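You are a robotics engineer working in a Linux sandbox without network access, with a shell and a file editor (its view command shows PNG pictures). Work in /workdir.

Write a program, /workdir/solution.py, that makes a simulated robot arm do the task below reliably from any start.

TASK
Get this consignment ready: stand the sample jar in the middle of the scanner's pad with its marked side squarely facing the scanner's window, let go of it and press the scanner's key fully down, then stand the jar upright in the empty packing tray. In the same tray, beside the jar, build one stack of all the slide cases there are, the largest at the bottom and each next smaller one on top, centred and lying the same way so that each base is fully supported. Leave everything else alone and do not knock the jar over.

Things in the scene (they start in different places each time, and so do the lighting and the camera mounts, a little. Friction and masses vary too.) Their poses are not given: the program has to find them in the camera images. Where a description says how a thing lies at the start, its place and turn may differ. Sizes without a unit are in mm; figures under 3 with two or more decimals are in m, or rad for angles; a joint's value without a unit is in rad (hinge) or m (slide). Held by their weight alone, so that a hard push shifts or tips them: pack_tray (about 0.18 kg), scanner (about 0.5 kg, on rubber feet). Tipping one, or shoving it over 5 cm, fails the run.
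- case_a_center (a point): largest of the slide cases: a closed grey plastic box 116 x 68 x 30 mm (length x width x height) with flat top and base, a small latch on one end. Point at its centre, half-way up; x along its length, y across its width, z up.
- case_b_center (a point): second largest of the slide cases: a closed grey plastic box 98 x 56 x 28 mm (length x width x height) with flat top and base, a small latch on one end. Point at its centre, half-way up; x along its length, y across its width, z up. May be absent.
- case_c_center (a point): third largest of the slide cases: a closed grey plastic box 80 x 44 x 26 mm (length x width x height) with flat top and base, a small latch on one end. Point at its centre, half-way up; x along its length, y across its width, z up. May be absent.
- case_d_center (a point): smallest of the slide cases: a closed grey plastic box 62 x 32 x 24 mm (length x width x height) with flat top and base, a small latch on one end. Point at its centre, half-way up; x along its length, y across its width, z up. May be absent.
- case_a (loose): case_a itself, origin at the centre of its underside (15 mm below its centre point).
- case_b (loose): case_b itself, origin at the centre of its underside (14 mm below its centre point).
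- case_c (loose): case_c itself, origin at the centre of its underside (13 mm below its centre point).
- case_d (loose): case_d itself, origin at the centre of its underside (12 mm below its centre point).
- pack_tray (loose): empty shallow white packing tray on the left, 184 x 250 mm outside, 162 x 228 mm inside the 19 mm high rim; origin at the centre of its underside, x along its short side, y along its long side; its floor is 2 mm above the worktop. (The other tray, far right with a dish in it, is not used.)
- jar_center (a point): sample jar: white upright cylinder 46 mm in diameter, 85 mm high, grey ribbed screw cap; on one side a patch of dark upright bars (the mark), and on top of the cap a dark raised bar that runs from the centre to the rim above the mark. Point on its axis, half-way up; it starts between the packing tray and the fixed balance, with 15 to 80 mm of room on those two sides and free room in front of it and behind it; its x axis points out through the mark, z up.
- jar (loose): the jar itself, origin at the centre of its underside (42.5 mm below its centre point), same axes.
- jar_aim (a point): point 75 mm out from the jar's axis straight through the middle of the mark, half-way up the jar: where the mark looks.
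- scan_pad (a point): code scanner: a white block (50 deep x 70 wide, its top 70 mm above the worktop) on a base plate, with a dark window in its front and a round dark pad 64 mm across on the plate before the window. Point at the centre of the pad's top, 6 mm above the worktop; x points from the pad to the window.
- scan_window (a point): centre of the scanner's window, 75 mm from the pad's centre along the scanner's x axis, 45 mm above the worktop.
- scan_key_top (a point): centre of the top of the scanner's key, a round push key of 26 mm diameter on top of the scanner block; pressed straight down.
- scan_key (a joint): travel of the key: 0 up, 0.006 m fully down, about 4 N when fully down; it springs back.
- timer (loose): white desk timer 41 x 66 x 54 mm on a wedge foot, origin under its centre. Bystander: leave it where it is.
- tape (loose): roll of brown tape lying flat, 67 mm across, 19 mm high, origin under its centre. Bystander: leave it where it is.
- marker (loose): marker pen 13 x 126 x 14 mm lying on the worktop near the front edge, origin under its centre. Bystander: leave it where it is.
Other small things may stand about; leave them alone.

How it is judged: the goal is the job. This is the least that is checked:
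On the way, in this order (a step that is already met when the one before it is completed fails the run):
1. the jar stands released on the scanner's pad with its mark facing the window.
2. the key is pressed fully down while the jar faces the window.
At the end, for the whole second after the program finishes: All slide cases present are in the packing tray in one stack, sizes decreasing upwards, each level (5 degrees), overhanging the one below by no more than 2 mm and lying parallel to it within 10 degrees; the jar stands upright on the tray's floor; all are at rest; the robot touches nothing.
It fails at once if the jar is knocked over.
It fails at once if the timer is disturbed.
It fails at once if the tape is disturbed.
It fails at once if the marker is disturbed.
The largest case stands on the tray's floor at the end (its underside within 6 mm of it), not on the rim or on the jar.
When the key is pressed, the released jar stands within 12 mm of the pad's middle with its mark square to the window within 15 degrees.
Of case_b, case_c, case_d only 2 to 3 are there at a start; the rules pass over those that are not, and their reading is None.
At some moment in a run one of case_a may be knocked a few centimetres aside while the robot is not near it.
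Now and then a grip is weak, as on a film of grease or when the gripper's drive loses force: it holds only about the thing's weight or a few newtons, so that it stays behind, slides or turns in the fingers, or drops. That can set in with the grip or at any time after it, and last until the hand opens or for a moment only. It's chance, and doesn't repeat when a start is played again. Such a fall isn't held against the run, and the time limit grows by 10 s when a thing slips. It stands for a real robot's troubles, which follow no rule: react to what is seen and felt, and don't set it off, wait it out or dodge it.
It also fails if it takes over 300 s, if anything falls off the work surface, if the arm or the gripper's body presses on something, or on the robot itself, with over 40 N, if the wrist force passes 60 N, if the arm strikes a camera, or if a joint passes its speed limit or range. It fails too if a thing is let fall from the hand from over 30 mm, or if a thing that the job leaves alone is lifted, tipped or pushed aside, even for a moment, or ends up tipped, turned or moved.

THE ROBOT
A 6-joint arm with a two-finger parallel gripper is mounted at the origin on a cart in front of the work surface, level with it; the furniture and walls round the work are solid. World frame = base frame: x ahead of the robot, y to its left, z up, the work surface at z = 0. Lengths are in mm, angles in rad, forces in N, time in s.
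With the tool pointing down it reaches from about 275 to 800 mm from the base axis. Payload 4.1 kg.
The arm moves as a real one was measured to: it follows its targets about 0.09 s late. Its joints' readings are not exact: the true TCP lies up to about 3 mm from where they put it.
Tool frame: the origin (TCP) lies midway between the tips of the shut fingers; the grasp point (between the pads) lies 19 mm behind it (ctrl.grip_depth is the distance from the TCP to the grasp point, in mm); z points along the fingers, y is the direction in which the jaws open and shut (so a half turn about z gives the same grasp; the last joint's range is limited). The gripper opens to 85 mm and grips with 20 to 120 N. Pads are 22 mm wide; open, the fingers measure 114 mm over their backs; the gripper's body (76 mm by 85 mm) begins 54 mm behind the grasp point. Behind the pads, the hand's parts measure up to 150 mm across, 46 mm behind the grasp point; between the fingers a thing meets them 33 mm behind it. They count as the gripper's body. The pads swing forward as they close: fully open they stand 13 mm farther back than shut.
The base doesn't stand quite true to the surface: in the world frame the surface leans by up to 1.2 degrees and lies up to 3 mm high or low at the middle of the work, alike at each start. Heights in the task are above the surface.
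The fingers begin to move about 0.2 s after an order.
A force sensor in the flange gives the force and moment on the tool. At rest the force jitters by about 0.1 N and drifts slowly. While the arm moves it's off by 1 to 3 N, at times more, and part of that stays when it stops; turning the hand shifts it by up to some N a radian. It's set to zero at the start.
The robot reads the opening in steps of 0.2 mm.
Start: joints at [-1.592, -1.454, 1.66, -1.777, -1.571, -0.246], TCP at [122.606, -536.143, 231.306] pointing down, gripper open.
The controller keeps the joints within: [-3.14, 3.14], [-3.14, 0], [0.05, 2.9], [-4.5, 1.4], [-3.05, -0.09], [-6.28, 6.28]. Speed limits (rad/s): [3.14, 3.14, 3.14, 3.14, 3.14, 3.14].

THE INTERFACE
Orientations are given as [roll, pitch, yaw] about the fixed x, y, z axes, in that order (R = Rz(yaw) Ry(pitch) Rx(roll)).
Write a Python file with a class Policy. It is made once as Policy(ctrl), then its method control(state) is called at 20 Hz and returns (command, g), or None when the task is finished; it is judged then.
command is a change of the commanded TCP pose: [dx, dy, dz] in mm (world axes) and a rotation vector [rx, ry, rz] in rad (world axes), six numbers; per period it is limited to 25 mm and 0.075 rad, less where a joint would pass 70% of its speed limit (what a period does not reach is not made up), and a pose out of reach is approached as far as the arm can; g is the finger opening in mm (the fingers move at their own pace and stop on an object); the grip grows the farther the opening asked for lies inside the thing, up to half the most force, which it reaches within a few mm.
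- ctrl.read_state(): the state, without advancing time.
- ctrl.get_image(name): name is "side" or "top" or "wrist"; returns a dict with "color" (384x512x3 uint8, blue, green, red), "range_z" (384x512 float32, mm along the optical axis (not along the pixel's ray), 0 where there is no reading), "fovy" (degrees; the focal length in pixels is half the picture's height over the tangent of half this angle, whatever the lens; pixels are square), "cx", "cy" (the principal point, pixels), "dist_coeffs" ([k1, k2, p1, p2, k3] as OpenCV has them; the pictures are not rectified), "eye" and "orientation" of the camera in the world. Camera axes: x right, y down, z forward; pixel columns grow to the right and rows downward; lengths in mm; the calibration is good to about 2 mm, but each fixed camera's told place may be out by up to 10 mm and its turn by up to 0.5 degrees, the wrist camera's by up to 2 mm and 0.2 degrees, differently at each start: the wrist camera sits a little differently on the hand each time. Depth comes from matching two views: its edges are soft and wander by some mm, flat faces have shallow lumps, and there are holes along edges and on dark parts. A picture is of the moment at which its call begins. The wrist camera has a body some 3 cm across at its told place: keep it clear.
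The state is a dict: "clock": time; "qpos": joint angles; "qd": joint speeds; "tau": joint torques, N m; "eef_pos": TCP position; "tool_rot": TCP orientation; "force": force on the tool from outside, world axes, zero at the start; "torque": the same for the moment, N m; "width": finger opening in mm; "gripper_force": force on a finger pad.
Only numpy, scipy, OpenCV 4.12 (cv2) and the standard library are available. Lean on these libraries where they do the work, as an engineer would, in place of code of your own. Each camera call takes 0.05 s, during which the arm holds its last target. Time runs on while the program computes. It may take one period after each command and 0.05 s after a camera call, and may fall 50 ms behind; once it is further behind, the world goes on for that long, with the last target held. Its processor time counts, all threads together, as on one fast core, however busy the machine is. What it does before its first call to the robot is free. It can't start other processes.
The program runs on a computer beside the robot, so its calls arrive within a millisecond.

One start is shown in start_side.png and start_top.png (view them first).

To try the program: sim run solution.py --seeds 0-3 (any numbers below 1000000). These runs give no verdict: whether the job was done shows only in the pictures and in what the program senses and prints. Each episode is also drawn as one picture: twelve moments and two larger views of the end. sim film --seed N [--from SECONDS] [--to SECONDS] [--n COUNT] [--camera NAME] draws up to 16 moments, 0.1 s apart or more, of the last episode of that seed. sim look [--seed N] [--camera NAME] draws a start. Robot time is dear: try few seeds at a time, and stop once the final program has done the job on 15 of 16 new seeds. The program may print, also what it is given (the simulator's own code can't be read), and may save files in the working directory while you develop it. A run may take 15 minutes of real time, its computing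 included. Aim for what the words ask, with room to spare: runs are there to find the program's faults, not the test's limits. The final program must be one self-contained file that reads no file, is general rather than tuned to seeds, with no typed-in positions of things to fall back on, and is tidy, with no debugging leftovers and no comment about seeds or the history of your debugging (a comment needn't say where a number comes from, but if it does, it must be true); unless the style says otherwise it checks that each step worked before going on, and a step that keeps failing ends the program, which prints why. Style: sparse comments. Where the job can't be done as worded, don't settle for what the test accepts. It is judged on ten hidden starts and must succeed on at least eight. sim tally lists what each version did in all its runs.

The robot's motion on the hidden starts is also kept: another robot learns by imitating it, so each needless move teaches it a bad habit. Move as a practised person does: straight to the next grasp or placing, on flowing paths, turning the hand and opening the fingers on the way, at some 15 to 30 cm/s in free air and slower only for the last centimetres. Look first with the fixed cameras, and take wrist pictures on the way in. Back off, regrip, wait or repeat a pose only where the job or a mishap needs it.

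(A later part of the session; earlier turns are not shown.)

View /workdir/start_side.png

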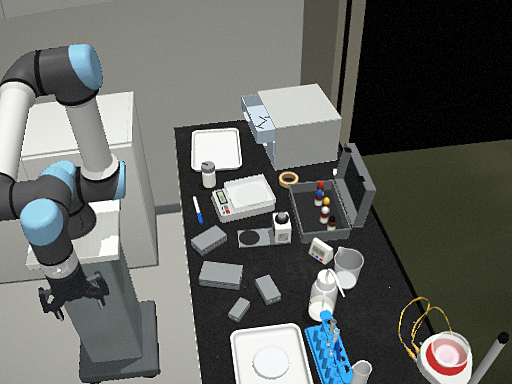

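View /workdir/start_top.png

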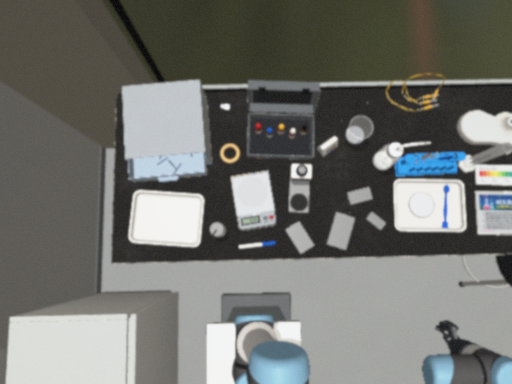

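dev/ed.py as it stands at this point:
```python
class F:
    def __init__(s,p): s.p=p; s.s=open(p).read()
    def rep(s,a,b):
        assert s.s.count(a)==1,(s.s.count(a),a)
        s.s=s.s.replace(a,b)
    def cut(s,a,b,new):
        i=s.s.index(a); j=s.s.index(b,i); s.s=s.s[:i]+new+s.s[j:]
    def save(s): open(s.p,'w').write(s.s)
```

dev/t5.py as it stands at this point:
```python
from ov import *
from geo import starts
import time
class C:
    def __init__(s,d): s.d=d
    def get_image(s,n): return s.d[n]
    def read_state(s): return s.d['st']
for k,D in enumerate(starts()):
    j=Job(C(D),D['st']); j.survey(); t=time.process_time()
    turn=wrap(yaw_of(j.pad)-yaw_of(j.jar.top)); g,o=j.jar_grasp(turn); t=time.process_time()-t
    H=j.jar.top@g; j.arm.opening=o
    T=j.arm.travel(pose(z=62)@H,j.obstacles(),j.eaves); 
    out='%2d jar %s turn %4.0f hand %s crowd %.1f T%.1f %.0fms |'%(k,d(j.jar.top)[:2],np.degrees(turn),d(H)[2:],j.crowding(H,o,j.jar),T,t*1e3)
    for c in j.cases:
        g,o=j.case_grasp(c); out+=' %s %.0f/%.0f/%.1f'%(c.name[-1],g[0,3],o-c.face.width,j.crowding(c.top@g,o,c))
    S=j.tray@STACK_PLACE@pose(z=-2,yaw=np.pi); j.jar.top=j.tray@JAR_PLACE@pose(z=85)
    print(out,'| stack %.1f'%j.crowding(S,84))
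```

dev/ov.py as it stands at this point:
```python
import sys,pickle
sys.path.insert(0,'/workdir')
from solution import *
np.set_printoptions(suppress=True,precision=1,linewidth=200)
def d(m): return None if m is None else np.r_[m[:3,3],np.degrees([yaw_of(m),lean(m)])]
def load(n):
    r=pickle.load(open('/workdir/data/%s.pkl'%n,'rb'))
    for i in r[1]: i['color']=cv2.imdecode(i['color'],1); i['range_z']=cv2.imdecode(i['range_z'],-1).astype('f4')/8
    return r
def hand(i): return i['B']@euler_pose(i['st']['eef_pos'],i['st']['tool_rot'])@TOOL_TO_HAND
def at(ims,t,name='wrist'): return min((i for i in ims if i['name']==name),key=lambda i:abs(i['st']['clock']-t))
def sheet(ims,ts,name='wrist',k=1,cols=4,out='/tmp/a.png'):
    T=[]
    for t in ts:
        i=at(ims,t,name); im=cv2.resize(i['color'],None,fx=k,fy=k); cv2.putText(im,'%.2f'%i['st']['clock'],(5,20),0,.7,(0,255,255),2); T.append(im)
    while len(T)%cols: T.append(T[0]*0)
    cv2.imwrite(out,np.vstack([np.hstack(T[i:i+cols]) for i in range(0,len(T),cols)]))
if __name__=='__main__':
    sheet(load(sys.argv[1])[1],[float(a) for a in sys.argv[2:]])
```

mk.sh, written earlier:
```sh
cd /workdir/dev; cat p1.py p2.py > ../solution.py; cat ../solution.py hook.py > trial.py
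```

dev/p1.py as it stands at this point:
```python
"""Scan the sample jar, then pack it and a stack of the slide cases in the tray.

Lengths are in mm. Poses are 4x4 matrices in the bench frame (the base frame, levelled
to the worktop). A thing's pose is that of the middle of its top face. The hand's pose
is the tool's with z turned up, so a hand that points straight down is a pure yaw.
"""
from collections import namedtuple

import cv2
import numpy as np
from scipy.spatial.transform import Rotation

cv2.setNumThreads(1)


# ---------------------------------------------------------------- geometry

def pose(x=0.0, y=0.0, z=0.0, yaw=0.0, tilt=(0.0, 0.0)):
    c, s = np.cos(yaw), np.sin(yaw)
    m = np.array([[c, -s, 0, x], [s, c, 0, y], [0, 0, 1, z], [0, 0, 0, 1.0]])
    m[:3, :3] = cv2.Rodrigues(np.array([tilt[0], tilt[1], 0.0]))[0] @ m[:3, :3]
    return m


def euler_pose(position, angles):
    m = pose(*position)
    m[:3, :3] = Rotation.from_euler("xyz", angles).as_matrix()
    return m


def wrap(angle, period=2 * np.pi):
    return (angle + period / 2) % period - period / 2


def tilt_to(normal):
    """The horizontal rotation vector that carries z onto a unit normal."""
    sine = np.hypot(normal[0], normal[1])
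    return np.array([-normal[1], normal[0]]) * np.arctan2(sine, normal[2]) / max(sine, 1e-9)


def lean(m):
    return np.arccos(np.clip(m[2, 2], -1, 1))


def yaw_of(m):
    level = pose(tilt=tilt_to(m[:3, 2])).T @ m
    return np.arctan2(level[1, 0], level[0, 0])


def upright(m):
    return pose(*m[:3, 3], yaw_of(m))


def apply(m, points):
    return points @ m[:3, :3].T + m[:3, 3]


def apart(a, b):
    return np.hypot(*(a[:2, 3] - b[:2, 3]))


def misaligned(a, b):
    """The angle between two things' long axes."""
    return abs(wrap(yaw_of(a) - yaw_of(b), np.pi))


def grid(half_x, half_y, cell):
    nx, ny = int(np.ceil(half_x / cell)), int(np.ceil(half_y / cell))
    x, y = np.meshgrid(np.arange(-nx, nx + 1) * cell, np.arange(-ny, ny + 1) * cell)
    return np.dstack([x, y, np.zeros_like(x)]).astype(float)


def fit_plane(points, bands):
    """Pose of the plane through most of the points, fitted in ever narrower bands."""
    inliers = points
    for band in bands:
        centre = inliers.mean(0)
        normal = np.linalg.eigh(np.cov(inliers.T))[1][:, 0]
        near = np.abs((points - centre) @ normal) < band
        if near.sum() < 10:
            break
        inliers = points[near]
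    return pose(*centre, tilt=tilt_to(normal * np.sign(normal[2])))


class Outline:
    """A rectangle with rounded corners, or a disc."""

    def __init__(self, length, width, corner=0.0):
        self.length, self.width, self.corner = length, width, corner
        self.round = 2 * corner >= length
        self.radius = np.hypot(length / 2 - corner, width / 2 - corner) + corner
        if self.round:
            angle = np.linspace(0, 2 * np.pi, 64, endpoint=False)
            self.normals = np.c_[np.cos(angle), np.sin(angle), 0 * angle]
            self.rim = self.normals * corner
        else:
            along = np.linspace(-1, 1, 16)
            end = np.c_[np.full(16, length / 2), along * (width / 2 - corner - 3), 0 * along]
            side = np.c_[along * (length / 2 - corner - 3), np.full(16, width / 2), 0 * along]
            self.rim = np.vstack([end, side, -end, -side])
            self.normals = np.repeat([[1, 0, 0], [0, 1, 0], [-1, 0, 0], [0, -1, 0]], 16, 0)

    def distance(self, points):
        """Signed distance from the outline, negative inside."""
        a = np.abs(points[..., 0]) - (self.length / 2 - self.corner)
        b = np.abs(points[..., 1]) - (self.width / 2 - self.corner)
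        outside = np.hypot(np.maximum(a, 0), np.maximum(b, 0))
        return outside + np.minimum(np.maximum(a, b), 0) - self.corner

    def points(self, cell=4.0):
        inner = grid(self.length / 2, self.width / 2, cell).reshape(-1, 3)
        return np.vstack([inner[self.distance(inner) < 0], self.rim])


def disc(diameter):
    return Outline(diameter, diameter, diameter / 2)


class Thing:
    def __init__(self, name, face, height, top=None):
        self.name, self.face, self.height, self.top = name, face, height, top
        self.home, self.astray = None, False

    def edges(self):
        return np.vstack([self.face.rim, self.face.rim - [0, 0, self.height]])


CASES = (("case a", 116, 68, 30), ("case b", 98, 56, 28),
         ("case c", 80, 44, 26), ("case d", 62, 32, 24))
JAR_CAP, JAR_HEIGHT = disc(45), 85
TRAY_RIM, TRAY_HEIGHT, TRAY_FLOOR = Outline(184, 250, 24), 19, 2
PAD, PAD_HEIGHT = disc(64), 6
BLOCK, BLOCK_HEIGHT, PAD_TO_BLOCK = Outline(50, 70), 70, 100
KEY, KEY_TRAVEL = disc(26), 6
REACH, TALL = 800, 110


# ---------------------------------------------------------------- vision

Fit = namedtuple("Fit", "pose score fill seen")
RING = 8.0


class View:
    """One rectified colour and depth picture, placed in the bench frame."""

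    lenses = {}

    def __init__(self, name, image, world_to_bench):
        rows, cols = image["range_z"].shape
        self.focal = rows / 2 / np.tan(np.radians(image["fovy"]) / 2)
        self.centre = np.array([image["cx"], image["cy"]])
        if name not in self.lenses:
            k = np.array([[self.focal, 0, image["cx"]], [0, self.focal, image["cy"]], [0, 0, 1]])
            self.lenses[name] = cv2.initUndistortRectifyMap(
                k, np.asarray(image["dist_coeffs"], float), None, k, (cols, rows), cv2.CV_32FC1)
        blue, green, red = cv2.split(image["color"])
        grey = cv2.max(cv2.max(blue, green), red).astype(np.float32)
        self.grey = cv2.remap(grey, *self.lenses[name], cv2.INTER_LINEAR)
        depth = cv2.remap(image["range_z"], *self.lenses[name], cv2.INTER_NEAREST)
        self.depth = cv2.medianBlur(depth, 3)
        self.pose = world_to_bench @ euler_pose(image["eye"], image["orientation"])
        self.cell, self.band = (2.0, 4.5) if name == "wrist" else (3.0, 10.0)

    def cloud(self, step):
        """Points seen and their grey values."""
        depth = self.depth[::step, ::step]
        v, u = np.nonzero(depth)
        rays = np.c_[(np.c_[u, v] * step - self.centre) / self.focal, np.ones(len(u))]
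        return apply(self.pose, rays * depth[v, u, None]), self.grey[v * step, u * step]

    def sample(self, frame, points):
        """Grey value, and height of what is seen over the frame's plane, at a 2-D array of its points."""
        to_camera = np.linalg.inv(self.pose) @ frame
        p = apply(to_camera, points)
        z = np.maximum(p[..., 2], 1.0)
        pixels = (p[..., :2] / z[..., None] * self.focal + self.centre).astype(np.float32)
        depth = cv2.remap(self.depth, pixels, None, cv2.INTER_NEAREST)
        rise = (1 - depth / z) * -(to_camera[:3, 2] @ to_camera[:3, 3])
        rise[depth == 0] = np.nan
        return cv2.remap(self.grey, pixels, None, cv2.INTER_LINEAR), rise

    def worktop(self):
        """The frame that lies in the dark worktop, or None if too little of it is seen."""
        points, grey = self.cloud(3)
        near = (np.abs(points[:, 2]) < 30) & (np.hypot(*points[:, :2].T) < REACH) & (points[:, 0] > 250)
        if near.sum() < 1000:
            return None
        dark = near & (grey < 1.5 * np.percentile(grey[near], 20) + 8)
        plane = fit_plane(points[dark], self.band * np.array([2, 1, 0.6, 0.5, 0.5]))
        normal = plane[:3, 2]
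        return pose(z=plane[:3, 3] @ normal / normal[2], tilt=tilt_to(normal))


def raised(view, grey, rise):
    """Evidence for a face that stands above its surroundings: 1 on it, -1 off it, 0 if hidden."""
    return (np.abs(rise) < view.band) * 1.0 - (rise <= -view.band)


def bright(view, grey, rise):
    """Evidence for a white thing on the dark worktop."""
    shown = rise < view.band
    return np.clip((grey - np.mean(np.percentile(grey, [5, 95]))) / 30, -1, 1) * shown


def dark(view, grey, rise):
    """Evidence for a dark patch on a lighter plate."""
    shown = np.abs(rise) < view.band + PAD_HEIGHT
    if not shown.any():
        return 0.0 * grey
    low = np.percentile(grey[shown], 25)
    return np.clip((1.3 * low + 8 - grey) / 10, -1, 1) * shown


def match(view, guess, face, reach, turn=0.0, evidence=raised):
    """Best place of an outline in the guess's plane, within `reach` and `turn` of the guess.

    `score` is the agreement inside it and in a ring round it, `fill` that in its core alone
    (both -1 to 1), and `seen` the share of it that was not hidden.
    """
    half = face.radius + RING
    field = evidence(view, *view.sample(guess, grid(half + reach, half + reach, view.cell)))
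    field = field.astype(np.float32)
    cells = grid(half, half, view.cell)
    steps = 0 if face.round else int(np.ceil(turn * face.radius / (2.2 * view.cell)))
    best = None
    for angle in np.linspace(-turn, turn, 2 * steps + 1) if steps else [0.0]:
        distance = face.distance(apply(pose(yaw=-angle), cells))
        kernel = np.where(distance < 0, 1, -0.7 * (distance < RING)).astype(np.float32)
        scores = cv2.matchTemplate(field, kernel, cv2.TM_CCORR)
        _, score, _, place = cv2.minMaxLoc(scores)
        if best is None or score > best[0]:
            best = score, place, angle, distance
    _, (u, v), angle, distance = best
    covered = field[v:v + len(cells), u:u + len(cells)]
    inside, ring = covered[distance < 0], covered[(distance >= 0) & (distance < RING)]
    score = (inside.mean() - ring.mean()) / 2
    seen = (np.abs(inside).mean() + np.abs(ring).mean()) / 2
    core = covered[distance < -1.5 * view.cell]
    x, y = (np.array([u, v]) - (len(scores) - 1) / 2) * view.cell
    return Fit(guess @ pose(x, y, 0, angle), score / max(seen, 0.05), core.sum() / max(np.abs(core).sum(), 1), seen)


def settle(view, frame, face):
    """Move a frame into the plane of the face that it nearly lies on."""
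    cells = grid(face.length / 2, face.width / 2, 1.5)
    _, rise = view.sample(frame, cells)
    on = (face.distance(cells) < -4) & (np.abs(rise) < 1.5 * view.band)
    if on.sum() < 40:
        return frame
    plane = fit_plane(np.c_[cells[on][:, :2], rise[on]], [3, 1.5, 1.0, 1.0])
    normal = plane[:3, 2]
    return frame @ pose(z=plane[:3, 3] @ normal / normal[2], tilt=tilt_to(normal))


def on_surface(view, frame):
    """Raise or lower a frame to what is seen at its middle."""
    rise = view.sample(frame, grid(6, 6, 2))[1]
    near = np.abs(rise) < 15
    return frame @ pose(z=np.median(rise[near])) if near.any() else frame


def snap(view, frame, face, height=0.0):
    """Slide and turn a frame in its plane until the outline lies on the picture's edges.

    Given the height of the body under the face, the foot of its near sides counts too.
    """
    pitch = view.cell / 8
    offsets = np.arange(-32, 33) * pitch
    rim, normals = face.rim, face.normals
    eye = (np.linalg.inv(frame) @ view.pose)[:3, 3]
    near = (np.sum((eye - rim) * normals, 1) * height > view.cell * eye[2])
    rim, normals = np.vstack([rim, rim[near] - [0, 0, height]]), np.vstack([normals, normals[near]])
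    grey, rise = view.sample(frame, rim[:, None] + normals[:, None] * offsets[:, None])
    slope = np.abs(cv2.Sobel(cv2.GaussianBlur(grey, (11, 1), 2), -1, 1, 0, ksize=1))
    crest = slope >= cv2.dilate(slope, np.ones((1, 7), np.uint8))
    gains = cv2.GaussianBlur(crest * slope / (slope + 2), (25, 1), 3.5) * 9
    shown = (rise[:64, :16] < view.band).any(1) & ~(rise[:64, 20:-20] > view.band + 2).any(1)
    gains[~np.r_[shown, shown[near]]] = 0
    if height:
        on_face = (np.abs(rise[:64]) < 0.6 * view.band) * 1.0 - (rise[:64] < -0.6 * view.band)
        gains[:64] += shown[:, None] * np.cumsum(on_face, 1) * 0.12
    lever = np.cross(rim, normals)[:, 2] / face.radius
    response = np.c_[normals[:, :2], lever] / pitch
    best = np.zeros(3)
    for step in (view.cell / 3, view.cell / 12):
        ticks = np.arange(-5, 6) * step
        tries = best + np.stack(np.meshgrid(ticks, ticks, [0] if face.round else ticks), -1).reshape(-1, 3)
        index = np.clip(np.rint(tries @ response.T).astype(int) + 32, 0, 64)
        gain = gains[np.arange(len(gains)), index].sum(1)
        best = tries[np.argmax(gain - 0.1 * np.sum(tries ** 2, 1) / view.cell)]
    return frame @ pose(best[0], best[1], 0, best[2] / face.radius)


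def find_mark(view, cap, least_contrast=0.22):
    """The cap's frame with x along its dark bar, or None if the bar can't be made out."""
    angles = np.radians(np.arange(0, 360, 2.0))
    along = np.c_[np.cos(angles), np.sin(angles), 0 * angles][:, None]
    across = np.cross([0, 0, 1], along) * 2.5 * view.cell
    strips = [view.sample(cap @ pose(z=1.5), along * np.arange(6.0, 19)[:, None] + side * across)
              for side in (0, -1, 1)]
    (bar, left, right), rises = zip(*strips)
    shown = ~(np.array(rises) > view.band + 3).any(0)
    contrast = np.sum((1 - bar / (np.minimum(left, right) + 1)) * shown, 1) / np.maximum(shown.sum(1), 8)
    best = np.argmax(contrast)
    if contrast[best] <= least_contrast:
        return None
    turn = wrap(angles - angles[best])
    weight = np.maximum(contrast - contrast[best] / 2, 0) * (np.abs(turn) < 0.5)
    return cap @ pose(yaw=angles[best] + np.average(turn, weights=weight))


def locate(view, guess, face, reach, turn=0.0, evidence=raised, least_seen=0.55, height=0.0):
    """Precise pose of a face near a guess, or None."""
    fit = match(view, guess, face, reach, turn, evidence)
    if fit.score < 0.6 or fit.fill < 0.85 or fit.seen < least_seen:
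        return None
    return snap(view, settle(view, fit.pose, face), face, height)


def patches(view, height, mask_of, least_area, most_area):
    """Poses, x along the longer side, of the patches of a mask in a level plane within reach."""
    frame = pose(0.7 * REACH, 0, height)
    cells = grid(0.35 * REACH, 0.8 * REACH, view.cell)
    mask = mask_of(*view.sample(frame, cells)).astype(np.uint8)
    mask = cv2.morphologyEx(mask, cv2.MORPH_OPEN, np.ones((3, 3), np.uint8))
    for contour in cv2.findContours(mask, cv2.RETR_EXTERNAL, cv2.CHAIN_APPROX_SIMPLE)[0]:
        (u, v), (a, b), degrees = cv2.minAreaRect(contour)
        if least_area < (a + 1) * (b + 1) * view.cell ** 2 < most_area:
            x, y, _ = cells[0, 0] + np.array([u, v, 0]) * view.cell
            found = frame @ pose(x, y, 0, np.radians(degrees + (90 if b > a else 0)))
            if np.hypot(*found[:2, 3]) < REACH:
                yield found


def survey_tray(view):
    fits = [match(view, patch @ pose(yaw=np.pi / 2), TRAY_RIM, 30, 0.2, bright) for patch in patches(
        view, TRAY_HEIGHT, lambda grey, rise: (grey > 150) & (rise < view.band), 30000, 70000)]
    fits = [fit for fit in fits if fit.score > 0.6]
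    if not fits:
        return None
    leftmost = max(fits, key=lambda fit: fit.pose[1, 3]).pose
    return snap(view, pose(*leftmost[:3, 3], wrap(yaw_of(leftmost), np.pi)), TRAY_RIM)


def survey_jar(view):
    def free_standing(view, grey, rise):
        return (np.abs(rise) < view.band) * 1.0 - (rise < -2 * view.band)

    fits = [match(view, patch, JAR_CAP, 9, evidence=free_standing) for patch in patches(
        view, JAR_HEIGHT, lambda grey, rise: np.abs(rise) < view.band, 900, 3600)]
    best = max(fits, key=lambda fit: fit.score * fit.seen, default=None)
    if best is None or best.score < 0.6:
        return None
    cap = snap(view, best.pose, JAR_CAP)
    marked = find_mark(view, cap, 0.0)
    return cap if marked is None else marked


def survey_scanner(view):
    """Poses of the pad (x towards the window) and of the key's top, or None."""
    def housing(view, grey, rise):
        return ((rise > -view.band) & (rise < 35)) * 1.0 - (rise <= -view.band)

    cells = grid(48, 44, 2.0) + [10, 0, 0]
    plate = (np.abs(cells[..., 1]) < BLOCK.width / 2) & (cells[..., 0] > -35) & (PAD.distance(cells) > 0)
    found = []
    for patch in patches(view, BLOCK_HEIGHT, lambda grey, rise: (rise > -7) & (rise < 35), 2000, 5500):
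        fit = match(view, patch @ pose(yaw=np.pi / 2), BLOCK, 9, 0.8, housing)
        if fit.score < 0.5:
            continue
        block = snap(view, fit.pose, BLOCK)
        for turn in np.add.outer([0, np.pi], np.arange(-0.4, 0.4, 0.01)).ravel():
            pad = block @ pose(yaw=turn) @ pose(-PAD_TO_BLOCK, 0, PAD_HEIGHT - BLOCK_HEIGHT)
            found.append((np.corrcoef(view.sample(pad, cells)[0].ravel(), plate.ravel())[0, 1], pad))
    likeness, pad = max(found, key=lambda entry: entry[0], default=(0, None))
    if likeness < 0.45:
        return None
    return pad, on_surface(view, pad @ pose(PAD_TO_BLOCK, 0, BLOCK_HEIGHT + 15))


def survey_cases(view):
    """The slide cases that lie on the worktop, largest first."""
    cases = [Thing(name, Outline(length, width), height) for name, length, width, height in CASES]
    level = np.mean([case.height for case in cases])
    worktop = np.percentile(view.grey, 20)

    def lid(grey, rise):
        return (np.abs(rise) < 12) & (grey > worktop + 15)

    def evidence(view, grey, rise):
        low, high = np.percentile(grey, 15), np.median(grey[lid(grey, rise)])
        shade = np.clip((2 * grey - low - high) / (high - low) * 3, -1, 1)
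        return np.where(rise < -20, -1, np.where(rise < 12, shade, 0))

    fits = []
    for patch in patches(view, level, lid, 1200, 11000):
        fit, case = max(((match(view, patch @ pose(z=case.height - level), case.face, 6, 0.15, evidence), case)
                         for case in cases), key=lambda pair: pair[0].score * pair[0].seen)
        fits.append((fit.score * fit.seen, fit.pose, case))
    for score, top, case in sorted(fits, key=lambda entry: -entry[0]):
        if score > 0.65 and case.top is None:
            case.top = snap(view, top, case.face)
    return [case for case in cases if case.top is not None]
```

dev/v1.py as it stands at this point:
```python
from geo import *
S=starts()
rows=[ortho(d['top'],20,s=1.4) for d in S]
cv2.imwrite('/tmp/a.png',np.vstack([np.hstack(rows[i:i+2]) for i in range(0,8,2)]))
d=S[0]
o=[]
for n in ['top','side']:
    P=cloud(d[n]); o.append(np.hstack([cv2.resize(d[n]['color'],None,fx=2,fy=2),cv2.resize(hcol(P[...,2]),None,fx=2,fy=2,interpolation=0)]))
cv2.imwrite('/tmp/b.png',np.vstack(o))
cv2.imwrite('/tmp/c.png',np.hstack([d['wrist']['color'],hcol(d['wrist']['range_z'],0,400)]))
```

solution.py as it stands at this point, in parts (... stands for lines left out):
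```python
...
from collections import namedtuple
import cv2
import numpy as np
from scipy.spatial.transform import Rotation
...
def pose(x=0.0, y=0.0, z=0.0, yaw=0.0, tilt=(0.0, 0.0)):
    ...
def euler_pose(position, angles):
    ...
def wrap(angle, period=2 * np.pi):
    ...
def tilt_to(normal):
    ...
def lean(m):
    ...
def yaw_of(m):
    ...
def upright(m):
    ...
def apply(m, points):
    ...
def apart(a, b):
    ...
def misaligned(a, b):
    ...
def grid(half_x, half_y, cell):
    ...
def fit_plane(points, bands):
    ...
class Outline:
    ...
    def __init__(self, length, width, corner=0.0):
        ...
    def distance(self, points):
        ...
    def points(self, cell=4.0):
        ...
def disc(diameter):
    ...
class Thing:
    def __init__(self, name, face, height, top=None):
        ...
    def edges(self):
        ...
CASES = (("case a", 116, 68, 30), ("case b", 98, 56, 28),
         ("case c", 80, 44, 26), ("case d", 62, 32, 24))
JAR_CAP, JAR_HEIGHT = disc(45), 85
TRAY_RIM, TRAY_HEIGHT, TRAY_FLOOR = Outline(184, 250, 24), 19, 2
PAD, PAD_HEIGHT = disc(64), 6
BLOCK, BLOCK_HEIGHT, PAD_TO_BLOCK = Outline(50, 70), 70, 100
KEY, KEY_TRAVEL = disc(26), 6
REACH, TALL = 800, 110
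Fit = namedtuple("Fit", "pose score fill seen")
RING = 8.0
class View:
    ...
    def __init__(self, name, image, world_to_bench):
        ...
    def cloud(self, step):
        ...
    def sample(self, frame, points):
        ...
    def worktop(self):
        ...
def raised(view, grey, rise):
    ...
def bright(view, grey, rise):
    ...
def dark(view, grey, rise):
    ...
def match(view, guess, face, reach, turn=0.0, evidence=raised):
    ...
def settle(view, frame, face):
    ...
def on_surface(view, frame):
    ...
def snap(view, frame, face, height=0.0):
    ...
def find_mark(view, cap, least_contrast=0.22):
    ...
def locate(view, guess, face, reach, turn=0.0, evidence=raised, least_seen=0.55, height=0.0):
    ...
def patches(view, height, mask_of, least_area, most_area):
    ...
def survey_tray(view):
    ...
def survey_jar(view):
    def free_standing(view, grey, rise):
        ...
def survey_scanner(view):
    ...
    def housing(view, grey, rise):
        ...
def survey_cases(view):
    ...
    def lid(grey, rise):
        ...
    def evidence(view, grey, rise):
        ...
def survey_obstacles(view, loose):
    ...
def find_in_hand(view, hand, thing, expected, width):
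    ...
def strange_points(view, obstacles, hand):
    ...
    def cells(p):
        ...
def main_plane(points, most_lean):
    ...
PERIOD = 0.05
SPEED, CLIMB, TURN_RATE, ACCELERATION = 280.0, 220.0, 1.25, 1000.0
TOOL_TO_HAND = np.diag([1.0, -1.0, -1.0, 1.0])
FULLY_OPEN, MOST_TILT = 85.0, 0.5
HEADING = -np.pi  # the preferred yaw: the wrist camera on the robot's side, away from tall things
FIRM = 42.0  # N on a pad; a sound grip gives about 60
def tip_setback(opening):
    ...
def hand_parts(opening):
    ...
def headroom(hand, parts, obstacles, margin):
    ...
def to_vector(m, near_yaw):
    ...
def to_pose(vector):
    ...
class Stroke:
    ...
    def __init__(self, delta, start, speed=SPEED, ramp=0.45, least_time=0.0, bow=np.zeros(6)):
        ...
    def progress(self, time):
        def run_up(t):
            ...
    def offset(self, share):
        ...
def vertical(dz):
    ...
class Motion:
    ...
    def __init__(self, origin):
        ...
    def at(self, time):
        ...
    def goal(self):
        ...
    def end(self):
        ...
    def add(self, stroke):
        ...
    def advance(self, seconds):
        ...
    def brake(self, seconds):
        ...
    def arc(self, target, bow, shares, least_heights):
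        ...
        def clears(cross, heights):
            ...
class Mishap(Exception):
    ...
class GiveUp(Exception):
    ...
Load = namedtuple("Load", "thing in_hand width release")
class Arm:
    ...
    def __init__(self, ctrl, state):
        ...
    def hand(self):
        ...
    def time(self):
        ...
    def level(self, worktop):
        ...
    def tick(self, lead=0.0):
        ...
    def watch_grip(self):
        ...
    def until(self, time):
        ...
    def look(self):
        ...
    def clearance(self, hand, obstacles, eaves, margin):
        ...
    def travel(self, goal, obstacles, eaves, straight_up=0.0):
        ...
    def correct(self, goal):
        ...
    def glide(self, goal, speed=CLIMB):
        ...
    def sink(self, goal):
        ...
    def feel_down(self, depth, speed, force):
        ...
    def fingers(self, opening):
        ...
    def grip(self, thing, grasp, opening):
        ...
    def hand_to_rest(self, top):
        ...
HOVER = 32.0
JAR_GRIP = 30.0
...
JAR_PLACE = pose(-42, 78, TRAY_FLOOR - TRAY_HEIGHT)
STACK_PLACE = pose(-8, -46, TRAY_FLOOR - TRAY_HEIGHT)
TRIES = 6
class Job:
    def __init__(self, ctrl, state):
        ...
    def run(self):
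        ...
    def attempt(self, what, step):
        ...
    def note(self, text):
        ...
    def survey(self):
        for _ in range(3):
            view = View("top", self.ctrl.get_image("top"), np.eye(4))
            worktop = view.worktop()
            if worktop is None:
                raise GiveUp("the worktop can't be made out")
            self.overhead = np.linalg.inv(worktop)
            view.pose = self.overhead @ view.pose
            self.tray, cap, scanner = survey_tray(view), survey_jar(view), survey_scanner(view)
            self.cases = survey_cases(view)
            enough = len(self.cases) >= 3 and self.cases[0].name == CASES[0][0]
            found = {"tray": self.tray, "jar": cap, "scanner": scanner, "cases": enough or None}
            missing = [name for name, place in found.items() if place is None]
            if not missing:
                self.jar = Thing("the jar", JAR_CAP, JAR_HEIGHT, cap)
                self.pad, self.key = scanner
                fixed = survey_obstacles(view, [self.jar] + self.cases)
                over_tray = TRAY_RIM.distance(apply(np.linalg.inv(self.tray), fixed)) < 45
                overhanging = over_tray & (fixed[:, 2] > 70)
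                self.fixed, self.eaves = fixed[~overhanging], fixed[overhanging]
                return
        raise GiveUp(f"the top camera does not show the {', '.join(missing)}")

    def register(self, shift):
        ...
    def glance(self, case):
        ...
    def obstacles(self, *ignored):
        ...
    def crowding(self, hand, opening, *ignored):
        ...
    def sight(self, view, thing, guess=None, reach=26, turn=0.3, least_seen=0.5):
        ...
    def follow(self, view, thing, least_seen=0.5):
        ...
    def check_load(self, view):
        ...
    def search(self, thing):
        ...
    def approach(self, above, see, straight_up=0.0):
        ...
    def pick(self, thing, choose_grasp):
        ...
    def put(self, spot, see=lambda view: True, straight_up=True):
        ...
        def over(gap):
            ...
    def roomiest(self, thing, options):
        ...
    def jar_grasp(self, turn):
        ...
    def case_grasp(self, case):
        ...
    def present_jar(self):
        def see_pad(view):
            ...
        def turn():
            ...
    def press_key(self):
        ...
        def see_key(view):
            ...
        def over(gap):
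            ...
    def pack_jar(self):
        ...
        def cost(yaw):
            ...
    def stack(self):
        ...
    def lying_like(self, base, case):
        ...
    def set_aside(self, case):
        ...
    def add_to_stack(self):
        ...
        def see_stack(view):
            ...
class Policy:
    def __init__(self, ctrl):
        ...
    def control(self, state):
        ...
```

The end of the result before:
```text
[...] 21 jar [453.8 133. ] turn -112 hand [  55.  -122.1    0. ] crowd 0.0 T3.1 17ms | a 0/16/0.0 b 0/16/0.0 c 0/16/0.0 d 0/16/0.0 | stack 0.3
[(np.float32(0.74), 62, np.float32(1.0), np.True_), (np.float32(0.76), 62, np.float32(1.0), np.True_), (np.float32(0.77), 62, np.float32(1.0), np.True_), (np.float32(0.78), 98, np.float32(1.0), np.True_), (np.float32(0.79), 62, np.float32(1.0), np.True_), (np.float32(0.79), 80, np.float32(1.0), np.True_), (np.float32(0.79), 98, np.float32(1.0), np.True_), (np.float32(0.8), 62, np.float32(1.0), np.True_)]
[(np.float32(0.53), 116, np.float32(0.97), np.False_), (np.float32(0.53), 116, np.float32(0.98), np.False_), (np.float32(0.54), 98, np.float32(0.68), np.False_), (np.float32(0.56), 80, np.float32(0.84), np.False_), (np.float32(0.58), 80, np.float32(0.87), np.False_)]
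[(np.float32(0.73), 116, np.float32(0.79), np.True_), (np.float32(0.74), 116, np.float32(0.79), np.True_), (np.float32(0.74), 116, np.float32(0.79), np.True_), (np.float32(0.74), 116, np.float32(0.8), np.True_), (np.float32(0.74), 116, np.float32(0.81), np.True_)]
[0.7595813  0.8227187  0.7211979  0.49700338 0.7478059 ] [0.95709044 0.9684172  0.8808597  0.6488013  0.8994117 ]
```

```bash
cd /workdir/dev; python3 - <<'E'
from ed import F
f=F('p1.py')
f.rep("def survey_jar(view):","def survey_jar(view, tray):")
f.rep("""    best = max(fits, key=lambda fit: fit.score * fit.seen, default=None)
    if best is None or best.score < 0.6:""","""    fits = [fit for fit in fits if fit.score > 0.6 and apart(fit.pose, tray) < 330]
    best = max(fits, key=lambda fit: fit.score * fit.seen, default=None)
    if best is None:""")
f.rep("key=lambda pair: pair[0].score * pair[0].seen)","key=lambda pair: pair[0].score * pair[0].seen * pair[0].fill)")
f.rep("fits.append((fit.score * fit.seen, fit.pose, case))","fits.append((fit.score * fit.seen * fit.fill, fit.pose, case))")
f.rep("score > 0.65 and","score > 0.62 and")
f.save()
f=F('p2.py')
f.rep("            self.tray, cap, scanner = survey_tray(view), survey_jar(view), survey_scanner(view)\n            self.cases = survey_cases(view)\n","            self.tray, scanner, self.cases = survey_tray(view), survey_scanner(view), survey_cases(view)\n            cap = None if self.tray is None else survey_jar(view, self.tray)\n")
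f.save()
E
sh mk.sh; python3 t5.py | cut -c1-28,75-200 | head -24; cd ..;  sim run dev/trial.py --seeds 14,16,18-27 2>&1| grep -v -E "picture|printed"
```

```text
 0 jar [499.8 119. ] turn -1s | a 0/16/0.0 b 0/16/0.0 c 0/16/0.0 d 0/16/0.0 | stack 0.3
 1 jar [449.   84.8] turn  -16ms | a 0/16/0.0 b 0/16/0.0 d 0/16/0.0 | stack 0.0
 2 jar [524.2 148.5] turn -129ms | a 0/16/0.0 c 0/16/0.3 d 0/16/0.0 | stack 0.8
 3 jar [515.5 141.5] turn  -14ms | a 0/16/0.0 b 0/16/0.0 c 0/16/0.0 d 0/16/0.3 | stack 0.3
 4 jar [405. 142.] turn -130ms | a 0/16/0.0 c 0/16/0.0 d 0/16/0.0 | stack 0.8
 5 jar [601.2 162.5] turn  -88ms | a 0/16/0.0 b 0/16/0.3 c 0/16/0.0 | stack 0.3
 6 jar [459. 148.] turn   71| a 0/16/0.0 b 0/16/0.0 d 0/16/0.0 | stack 0.3
 7 jar [521.5 104.5] turn  1s | a 0/16/0.0 c 0/16/0.0 d 0/16/0.0 | stack 0.8
 8 jar [542.5 118.8] turn  1s | a 0/16/0.0 b 0/16/0.0 c 0/16/0.0 | stack 0.8
 9 jar [467.8 101.2] turn   s | a 0/16/0.0 b 0/16/0.0 c 0/16/0.3 d 0/16/0.3 | stack 0.3
10 jar [555.8 119.8] turn  1s | a 0/16/0.0 b 0/16/0.0 c 0/16/0.0 d 0/16/0.0 | stack 0.3
11 jar [477. 121.] turn  -87ms | a 0/16/0.0 b 0/16/0.0 c 0/16/0.0 d 0/16/0.0 | stack 0.3
12 jar [603.  146.8] turn  -62ms | a 0/16/0.0 b 0/16/0.0 c 0/16/0.0 d 0/16/0.0 | stack 0.8
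13 jar [465.  120.5] turn  -28ms | a 0/16/0.0 b 0/16/0.0 d 0/16/0.0 | stack 0.8
14 jar [592.5 132.2] turn  1s | a 0/16/0.0 b 0/16/0.0 c 0/16/0.0 d 0/16/0.0 | stack 0.8
15 jar [404.5 147.2] turn  -17ms | a 0/16/0.0 c 0/16/0.0 d 0/16/0.0 | stack 0.3
16 jar [543.5 137.2] turn -128ms | a 0/16/0.0 b 0/16/0.0 c 0/16/0.0 | stack 0.8
17 jar [506.8 127.5] turn  1s | a 0/16/0.0 b 0/16/0.0 d 0/16/0.0 | stack 0.8
18 jar [471.5 104.2] turn  1s | a 0/16/0.0 b 0/16/0.0 c 0/16/0.0 d 0/16/0.0 | stack 0.3
19 jar [467.2 177.5] turn   s | a 0/16/0.0 b 0/16/0.0 d 0/16/0.0 | stack 0.3
20 jar [586.5 106.8] turn   31ms | a 0/16/0.0 c 0/16/0.0 d 0/16/0.0 | stack 0.3
21 jar [453.8 133. ] turn -116ms | a 0/16/0.0 b 0/16/0.0 c 0/16/0.0 d 0/16/0.0 | stack 0.3
22 jar [484.  149.8] turn  1s | a 0/16/0.0 b 0/16/0.0 c 0/16/0.0 | stack 0.3
23 jar [473.8 137.2] turn   s | a 0/16/0.0 b 0/16/0.0 c 0/16/0.3 d 0/16/0.0 | stack 0.3
seed 14: ran (43.46 s, 0.36 s of it while the program computed)
  peaks (forces smoothed over 0.04 s; joint_speed as a share of its limit): {'wrist_N': 18.16, 'joint_speed': 0.54}
    11.2 s: the grip on the jar is weak
    11.3 s: the jar slipped out of the fingers
    27.6 s: the grip on case b is weak
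    27.7 s: case b slipped out of the fingers
    32.0 s: the stack has moved by 35 mm
    Done.
    REC r3826238854
    weak 9 [(11.06, 'the jar', 32), (11.11, 'the jar', 8), (11.16, 'the jar', 4), (11.21, 'the jar', 2)] (27.66, 'case b', 6)
    tray [551.3 324.5  19.    6.7   0. ] pad ['L64 [ 504.9 -264.4    5.8    4.1    0.5]'] maxcpu 78
    r[-41.8  78.   68.8  12. ] a[ -0.8 -81.3  12.8 179.7] b[ -0.7 -82.   41.1  -1.1] d[ -0.2 -82.2  65.3  -1.3]
seed 16: ran (48.38 s, 0.43 s of it while the program computed)
  peaks (forces smoothed over 0.04 s; joint_speed as a share of its limit): {'wrist_N': 18.44, 'joint_speed': 0.68}
    32.5 s: the grip on case c is weak
    32.6 s: case c slipped out of the fingers
    Done.
    REC r3823893580
    weak 4 [(32.43, 'case c', 13), (32.48, 'case c', 4), (32.53, 'case c', 2), (32.58, 'case c', 0)] (32.58, 'case c', 0)
    tray [506.3 338.2  19.   -2.8   0. ] pad ['L64 [ 562.2 -170.7    5.3   -6.4    0.2]'] maxcpu 86
    r[-41.7  78.2  67.7 -48.8] a[ -7.2 -46.7  12.2  -0.5] b[ -6.9 -46.7  40.4 179. ] c[ -6.4 -48.8  66.5  -2. ] d[ -6.3 -49.1  90.6 178.3]
seed 18: ran (38.97 s, 0.37 s of it while the program computed)
  peaks (forces smoothed over 0.04 s; joint_speed as a share of its limit): {'wrist_N': 16.53, 'joint_speed': 0.4}
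    29.0 s: the stack has moved by 40 mm
    Done.
    REC r3805056976
    tray [494.6 328.3  19.   -7.4   0. ] pad ['L64 [ 585.8 -220.3    5.8    0.1    0.3]'] maxcpu 68
    r[-41.2  78.2  68.1  51.8] a[ 31.8 -37.6  12.8   0.7] b[ 32.8 -37.8  40.9   0.3] c[ 33.  -37.4  67.  179.5]
seed 19: ran (45.93 s, 0.42 s of it while the program computed)
  peaks (forces smoothed over 0.04 s; joint_speed as a share of its limit): {'wrist_N': 18.05, 'joint_speed': 0.57}
    4.8 s: the grip on the jar is weak
    4.9 s: the jar slipped out of the fingers
    13.6 s: the grip on the jar is weak
    19.8 s: case a has moved by 52 mm
    37.9 s: the grip on case d is weak
    38.0 s: case d has moved in the fingers
    Done.
    REC r3841178450
    weak 28 [(4.69, 'the jar', 25), (4.74, 'the jar', 14), (4.79, 'the jar', 10), (4.84, 'the jar', 5)] (37.89, 'case d', 3)
    tray [480.3 342.8  19.   -7.    0. ] pad ['L64 [ 558.7 -162.6    6.1  -19.5    0.5]'] maxcpu 75
    r[-41.8  78.   69.4 -11.3] a[ -7.8 -46.8  13.7  -0.6] b[ -7.6 -47.8  42.   -1.6] d[ -6.9 -47.6  66.1 178.4]
seed 20: ran (38.36 s, 0.36 s of it while the program computed)
  peaks (forces smoothed over 0.04 s; joint_speed as a share of its limit): {'wrist_N': 16.93, 'joint_speed': 0.57}
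    Done.
    REC r3858325555
    tray [537.3 324.9  19.    0.1   0. ] pad ['L64 [ 498.8 -174.     5.8   -4.2    0.1]'] maxcpu 71
    r[-41.4  78.5  67.5 -79.6] a[ -7.3 -48.4  12.1 178.2] c[ -6.8 -48.7  38.3 178.4] d[ -6.3 -48.7  62.4  -1.9]
seed 21: ran (45.78 s, 0.42 s of it while the program computed)
  peaks (forces smoothed over 0.04 s; joint_speed as a share of its limit): {'wrist_N': 18.37, 'joint_speed': 0.43}
    18.6 s: the grip on case a is weak
    18.7 s: case a slipped out of the fingers
    42.1 s: the stack has moved by 14 mm
    Done.
    REC r3898413690
    weak 5 [(18.47, 'case a', 31), (18.52, 'case a', 13), (18.57, 'case a', 10), (18.62, 'case a', 6)] (18.67, 'case a', 0)
    tray [520.2 319.8  19.   -7.    0. ] pad ['L64 [ 540.2 -152.6    6.2  -24.7    0.8]'] maxcpu 85
    r[-42.1  77.9  69.   27.7] a[-12.7 -56.2  13.5  -0. ] b[-12.7 -58.2  41.7  -1. ] c[-12.4 -59.2  67.8 178.2] d[-12.1 -59.9  91.9 178.8]
seed 22: ran (38.85 s, 0.35 s of it while the program computed)
  peaks (forces smoothed over 0.04 s; joint_speed as a share of its limit): {'wrist_N': 19.1, 'joint_speed': 0.68}
    35.2 s: the stack has moved by 4 mm
    Done.
    REC r3885397474
    tray [488.3 331.9  19.    2.4   0. ] pad ['L64 [ 533.6 -192.6    5.9  -11.8    0.2]'] maxcpu 88
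    r[-41.5  78.   67.7 -88.7] a[ -7.2 -46.3  12.8  -0.1] b[ -6.9 -48.5  40.7 179.5] c[ -6.7 -48.8  66.6  -1.1]
seed 23: ran (45.2 s, 0.4 s of it while the program computed)
  peaks (forces smoothed over 0.04 s; joint_speed as a share of its limit): {'wrist_N': 18.42, 'joint_speed': 0.63}
    41.5 s: the stack has moved by 13 mm
    Done.
    REC r3905441711
    tray [491.6 314.9  19.   -7.2   0. ] pad ['L64 [ 567.5 -230.4    5.8  -26.6    0.1]'] maxcpu 91
    r[-42.3  78.1  67.1 -48.4] a[-17.4 -46.6  12.2 179.7] b[-16.9 -48.6  40.2 179.1] c[-17.3 -51.   66.2  -1.4] d[-16.4 -51.5  90.3  -1.7]
seed 24: ran (45.37 s, 0.37 s of it while the program computed)
  peaks (forces smoothed over 0.04 s; joint_speed as a share of its limit): {'wrist_N': 17.45, 'joint_speed': 0.54}
    Done.
    REC r3926901339
    weak 29 [(27.14, 'case b', 41), (27.19, 'case b', 40), (27.24, 'case b', 40), (27.29, 'case b', 40)] (28.74, 'case b', 40)
    tray [519.6 331.7  19.    0.    0. ] pad ['L64 [ 564.5 -183.2    5.4  -27.2    0.2]'] maxcpu 82
    r[-41.8  78.   69.3 -12. ] a[ -7.6 -50.2  13.2   0.9] b[ -8.  -50.2  41.5 179.8] c[ -7.5 -50.2  67.7 179.8] d[ -7.  -50.2  91.9  -0.7]
seed 25: ran (48.58 s, 0.42 s of it while the program computed)
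  peaks (forces smoothed over 0.04 s; joint_speed as a share of its limit): {'wrist_N': 18.92, 'joint_speed': 0.68}
    11.7 s: the grip on the jar is weak
    11.9 s: the jar slipped out of the fingers
    Done.
    REC r3966289703
    weak 5 [(11.64, 'the jar', 25), (11.69, 'the jar', 5), (11.74, 'the jar', 2), (11.79, 'the jar', 1)] (11.84, 'the jar', 0)
    tray [497.5 342.8  19.   -2.7   0. ] pad ['L64 [ 540.6 -192.6    6.2   22.     0.4]'] maxcpu 67
    r[-42.   78.2  70.3 -50.7] a[ -7.9 -48.7  14.  179.7] b[ -7.4 -49.8  42.3  -1.1] c[ -6.8 -49.7  68.5 178.3] d[ -6.3 -49.9  92.8  -2.6]
seed 26: ran (48.02 s, 0.47 s of it while the program computed)
  peaks (forces smoothed over 0.04 s; joint_speed as a share of its limit): {'wrist_N': 23.16, 'joint_speed': 0.47}
    4.7 s: the grip on the jar is weak
    20.8 s: the goal has moved
    Done.
    REC r3974772039
    weak 21 [(4.55, 'the jar', 42), (4.6, 'the jar', 36), (4.65, 'the jar', 35), (4.7, 'the jar', 34)] (5.6, 'the jar', 34)
    tray [482.1 295.6  19.    2.9   0. ] pad ['L64 [ 569.9 -236.3    5.8    8.2    0.1]'] maxcpu 96
    r[-41.3  78.1  68.1  19.6] a[  -7.3  -49.3   12.4 -180. ] b[ -6.6 -49.3  40.6  -0.3] c[ -6.  -49.5  66.8 179.1] d[ -4.5 -50.   91.  179.6]
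seed 27: ran (45.24 s, 0.44 s of it while the program computed)
  peaks (forces smoothed over 0.04 s; joint_speed as a share of its limit): {'wrist_N': 19.67, 'joint_speed': 0.57}
    Done.
    REC r3966318973
    tray [484.9 302.2  19.   -3.1   0. ] pad ['L64 [ 484.5 -257.4    6.4   -5.8    0.2]'] maxcpu 91
    r[-41.9  78.3  68.  -17.2] a[ -8.1 -49.5  13.  179.3] b[ -7.6 -48.8  41.  179.5] c[ -7.3 -48.7  67.1  -1.1] d[ -6.8 -48.8  91.1 178.9]
12 run
```

```bash
cd /workdir/dev; cat > q.py <<'E'
from ov import *
import re
TH={n[-1]:Thing(n,Outline(l,w),h) for n,l,w,h in CASES}
for n in sys.argv[1:]:
    log,ims,ev=load(n)
    i=ims[-1]; v=View('wrist',i,i['B']); H=hand(i)
    ks=sorted({l['load'][-1] for l in log if l['load'] and l['load'].startswith('case')},reverse=True)
    t=TH[ks[0]]; top=locate(v,upright(H)@pose(z=-18),t.face,10,.1,height=t.height); out=''
    for up,k in zip(ks,ks[1:]):
        m=match(v,upright(top)@pose(z=-TH[up].height),TH[k].face,8,.06); r=snap(v,m.pose,TH[k].face,TH[k].height)
        e=d(np.linalg.inv(r)@upright(top)); out+=' %s/%s %s'%(up,k,e[[0,1,3]]); top=r
    key=[l for l in log if 'press_key' in l['where']]; kz=[float(x.split('[')[1].split()[2]) for t,m,x in ev if m=='locate' and x.startswith('L26 [')]
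    pad=[np.array(x.split('[')[1].split(']')[0].split(),float) for t,m,x in ev if m=='locate' and x.startswith('L64 [')][-1]
    jar=[np.array(x.split('[')[1].split(']')[0].split(),float) for t,m,x in ev if m=='find_mark' and t<=key[0]['st']['clock'] and '[' in x][-1]
    keyp=[np.array(x.split('[')[1].split(']')[0].split(),float) for t,m,x in ev if m=='locate' and x.startswith('L26 [')][-1]
    hd=np.degrees(np.arctan2(*(keyp-pad)[[1,0]]))
    drift=np.linalg.norm(log[-1]['hand'][:3,3]-log[-1]['tgt'][:3])
    P=np.array([l['hand'][:3,3] for l in log]); T=np.array([l['st']['clock'] for l in log]); sp=np.linalg.norm(np.diff(P,axis=0),axis=1)/np.diff(T)
    print(n,'pad',(jar-pad)[:2],'%.1f'%(jar[3]-hd),'key %.1f F%.0f'%(kz[-1]-min(l['hand'][2,3] for l in key),max(l['st']['force'][2] for l in key)),'drift %.1f vmax %.0f zmax %.0f gap %.2f'%(drift,sp.max(),P[T>4,2].max(),np.diff(T)[2:].max()),out)
E
python3 q.py r3826238854 r3823893580 r3805056976 r3841178450 r3858325555 r3898413690 r3885397474 r3905441711 r3926901339 r3966289703 r3974772039 r3966318973
cat > pl.py <<'E'
from ov import *
log,ims,ev=load(sys.argv[1])
P=np.array([l['hand'][:3,3] for l in log]); T=np.array([l['st']['clock'] for l in log]); sp=np.linalg.norm(np.diff(P,axis=0),axis=1)/np.diff(T)
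Y=np.unwrap([yaw_of(l['hand']) for l in log]); W=[l['st']['width'] for l in log]
im=np.full((1100,2000,3),255,'u1'); k=1990/T[-1]
for t in range(int(T[-1])+1): cv2.line(im,(int(t*k),0),(int(t*k),700),(225,225,225)); cv2.putText(im,str(t),(int(t*k),712),0,.4,(0,0,0))
def pl(x,y,c): cv2.polylines(im,[np.c_[x,y].astype('i4')],False,c,1,cv2.LINE_AA)
for s in (0,100,200,300): cv2.line(im,(0,350-s),(2000,350-s),(200,200,200))
pl(T[1:]*k,350-sp,(0,0,200)); pl(T*k,690-P[:,2]*1.3,(200,0,0)); pl(T*k,690-np.array(W),(0,150,0)); pl(T*k,360-Y*50,(150,0,150))
pl(1000-P[:,1]*1.7,1090-P[:,2]*1.5,(0,0,0))
cv2.imwrite('/tmp/a.png',im)
E
python3 pl.py r3966318973
```

View /tmp/a.png

```text
r3826238854 pad [-0.4  0.2] 0.0 key 27.2 F14 drift 0.1 vmax 330 zmax 146 gap 0.10  d/b [-0.8  1.3 -0.2] b/a [ 0.   1.  -0.1]
r3823893580 pad [ 0.2 -0.2] 0.5 key 26.6 F14 drift 0.2 vmax 351 zmax 148 gap 0.10  d/c [-0.3 -0.3 -0.6] c/b [-0.6  1.  -1.2] b/a [ 0.   1.7 -0.7]
r3805056976 pad [-0.1 -0.4] -0.7 key 27.1 F13 drift 0.1 vmax 363 zmax 147 gap 0.10  c/b [ 0.3  0.5 -1.2] b/a [-0.7  0.8 -0.6]
r3841178450 pad [0.3 0.3] -0.0 key 26.9 F13 drift 0.1 vmax 346 zmax 146 gap 0.10  d/b [-0.8  0.3 -1. ] b/a [ 0.2  0.7 -0.3]
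r3858325555 pad [ 0.2 -0.3] 1.1 key 26.8 F14 drift 0.1 vmax 341 zmax 146 gap 0.10  d/c [-0.5  1.  -0.8] c/a [-0.3  2.7 -1.3]
r3898413690 pad [-0.3  0.1] 0.6 key 27.6 F14 drift 0.1 vmax 338 zmax 146 gap 0.10  d/c [-0.2 -0.3 -0.4] c/b [-0.3  0.8 -1.4] b/a [ 0.   2.3 -0.4]
r3885397474 pad [ 0.4 -0.1] -0.2 key 27.2 F13 drift 0.1 vmax 333 zmax 147 gap 0.10  c/b [ 0.5  0.2 -0.3] b/a [-0.3  2.5 -0.3]
r3905441711 pad [-0.4  0.4] 0.7 key 26.6 F13 drift 0.1 vmax 334 zmax 145 gap 0.10  d/c [-0.2  0.5 -0.2] c/b [ 0.   1.3 -1. ] b/a [-0.3  3.  -0.4]
r3926901339 pad [0.3 0.2] 0.7 key 26.6 F12 drift 0.1 vmax 347 zmax 148 gap 0.10  d/c [-0.7  0.8 -0.2] c/b [-0.3  1.2 -0.7] b/a [0.6 2.3 0.4]
r3966289703 pad [ 0.2 -0.5] 0.1 key 27.9 F16 drift 0.1 vmax 343 zmax 146 gap 0.10  d/c [-1.2  0.1 -1.6] c/b [-0.2  0.8 -1. ] b/a [-0.   2.2 -0. ]
r3974772039 pad [0.2 0. ] -0.6 key 26.8 F13 drift 0.1 vmax 338 zmax 145 gap 0.10  d/c [-0.6  0.6  1.8] c/b [-0.5  0.8 -0.5] b/a [-0.8  2.9 -1.4]
r3966318973 pad [ 0.  -0.2] 2.2 key 27.3 F13 drift 0.1 vmax 329 zmax 147 gap 0.10  d/c [ 0.8 -0.5 -1.6] c/b [-0.2  1.7 -0.5] b/a [ 0.   1.8 -1. ]
```

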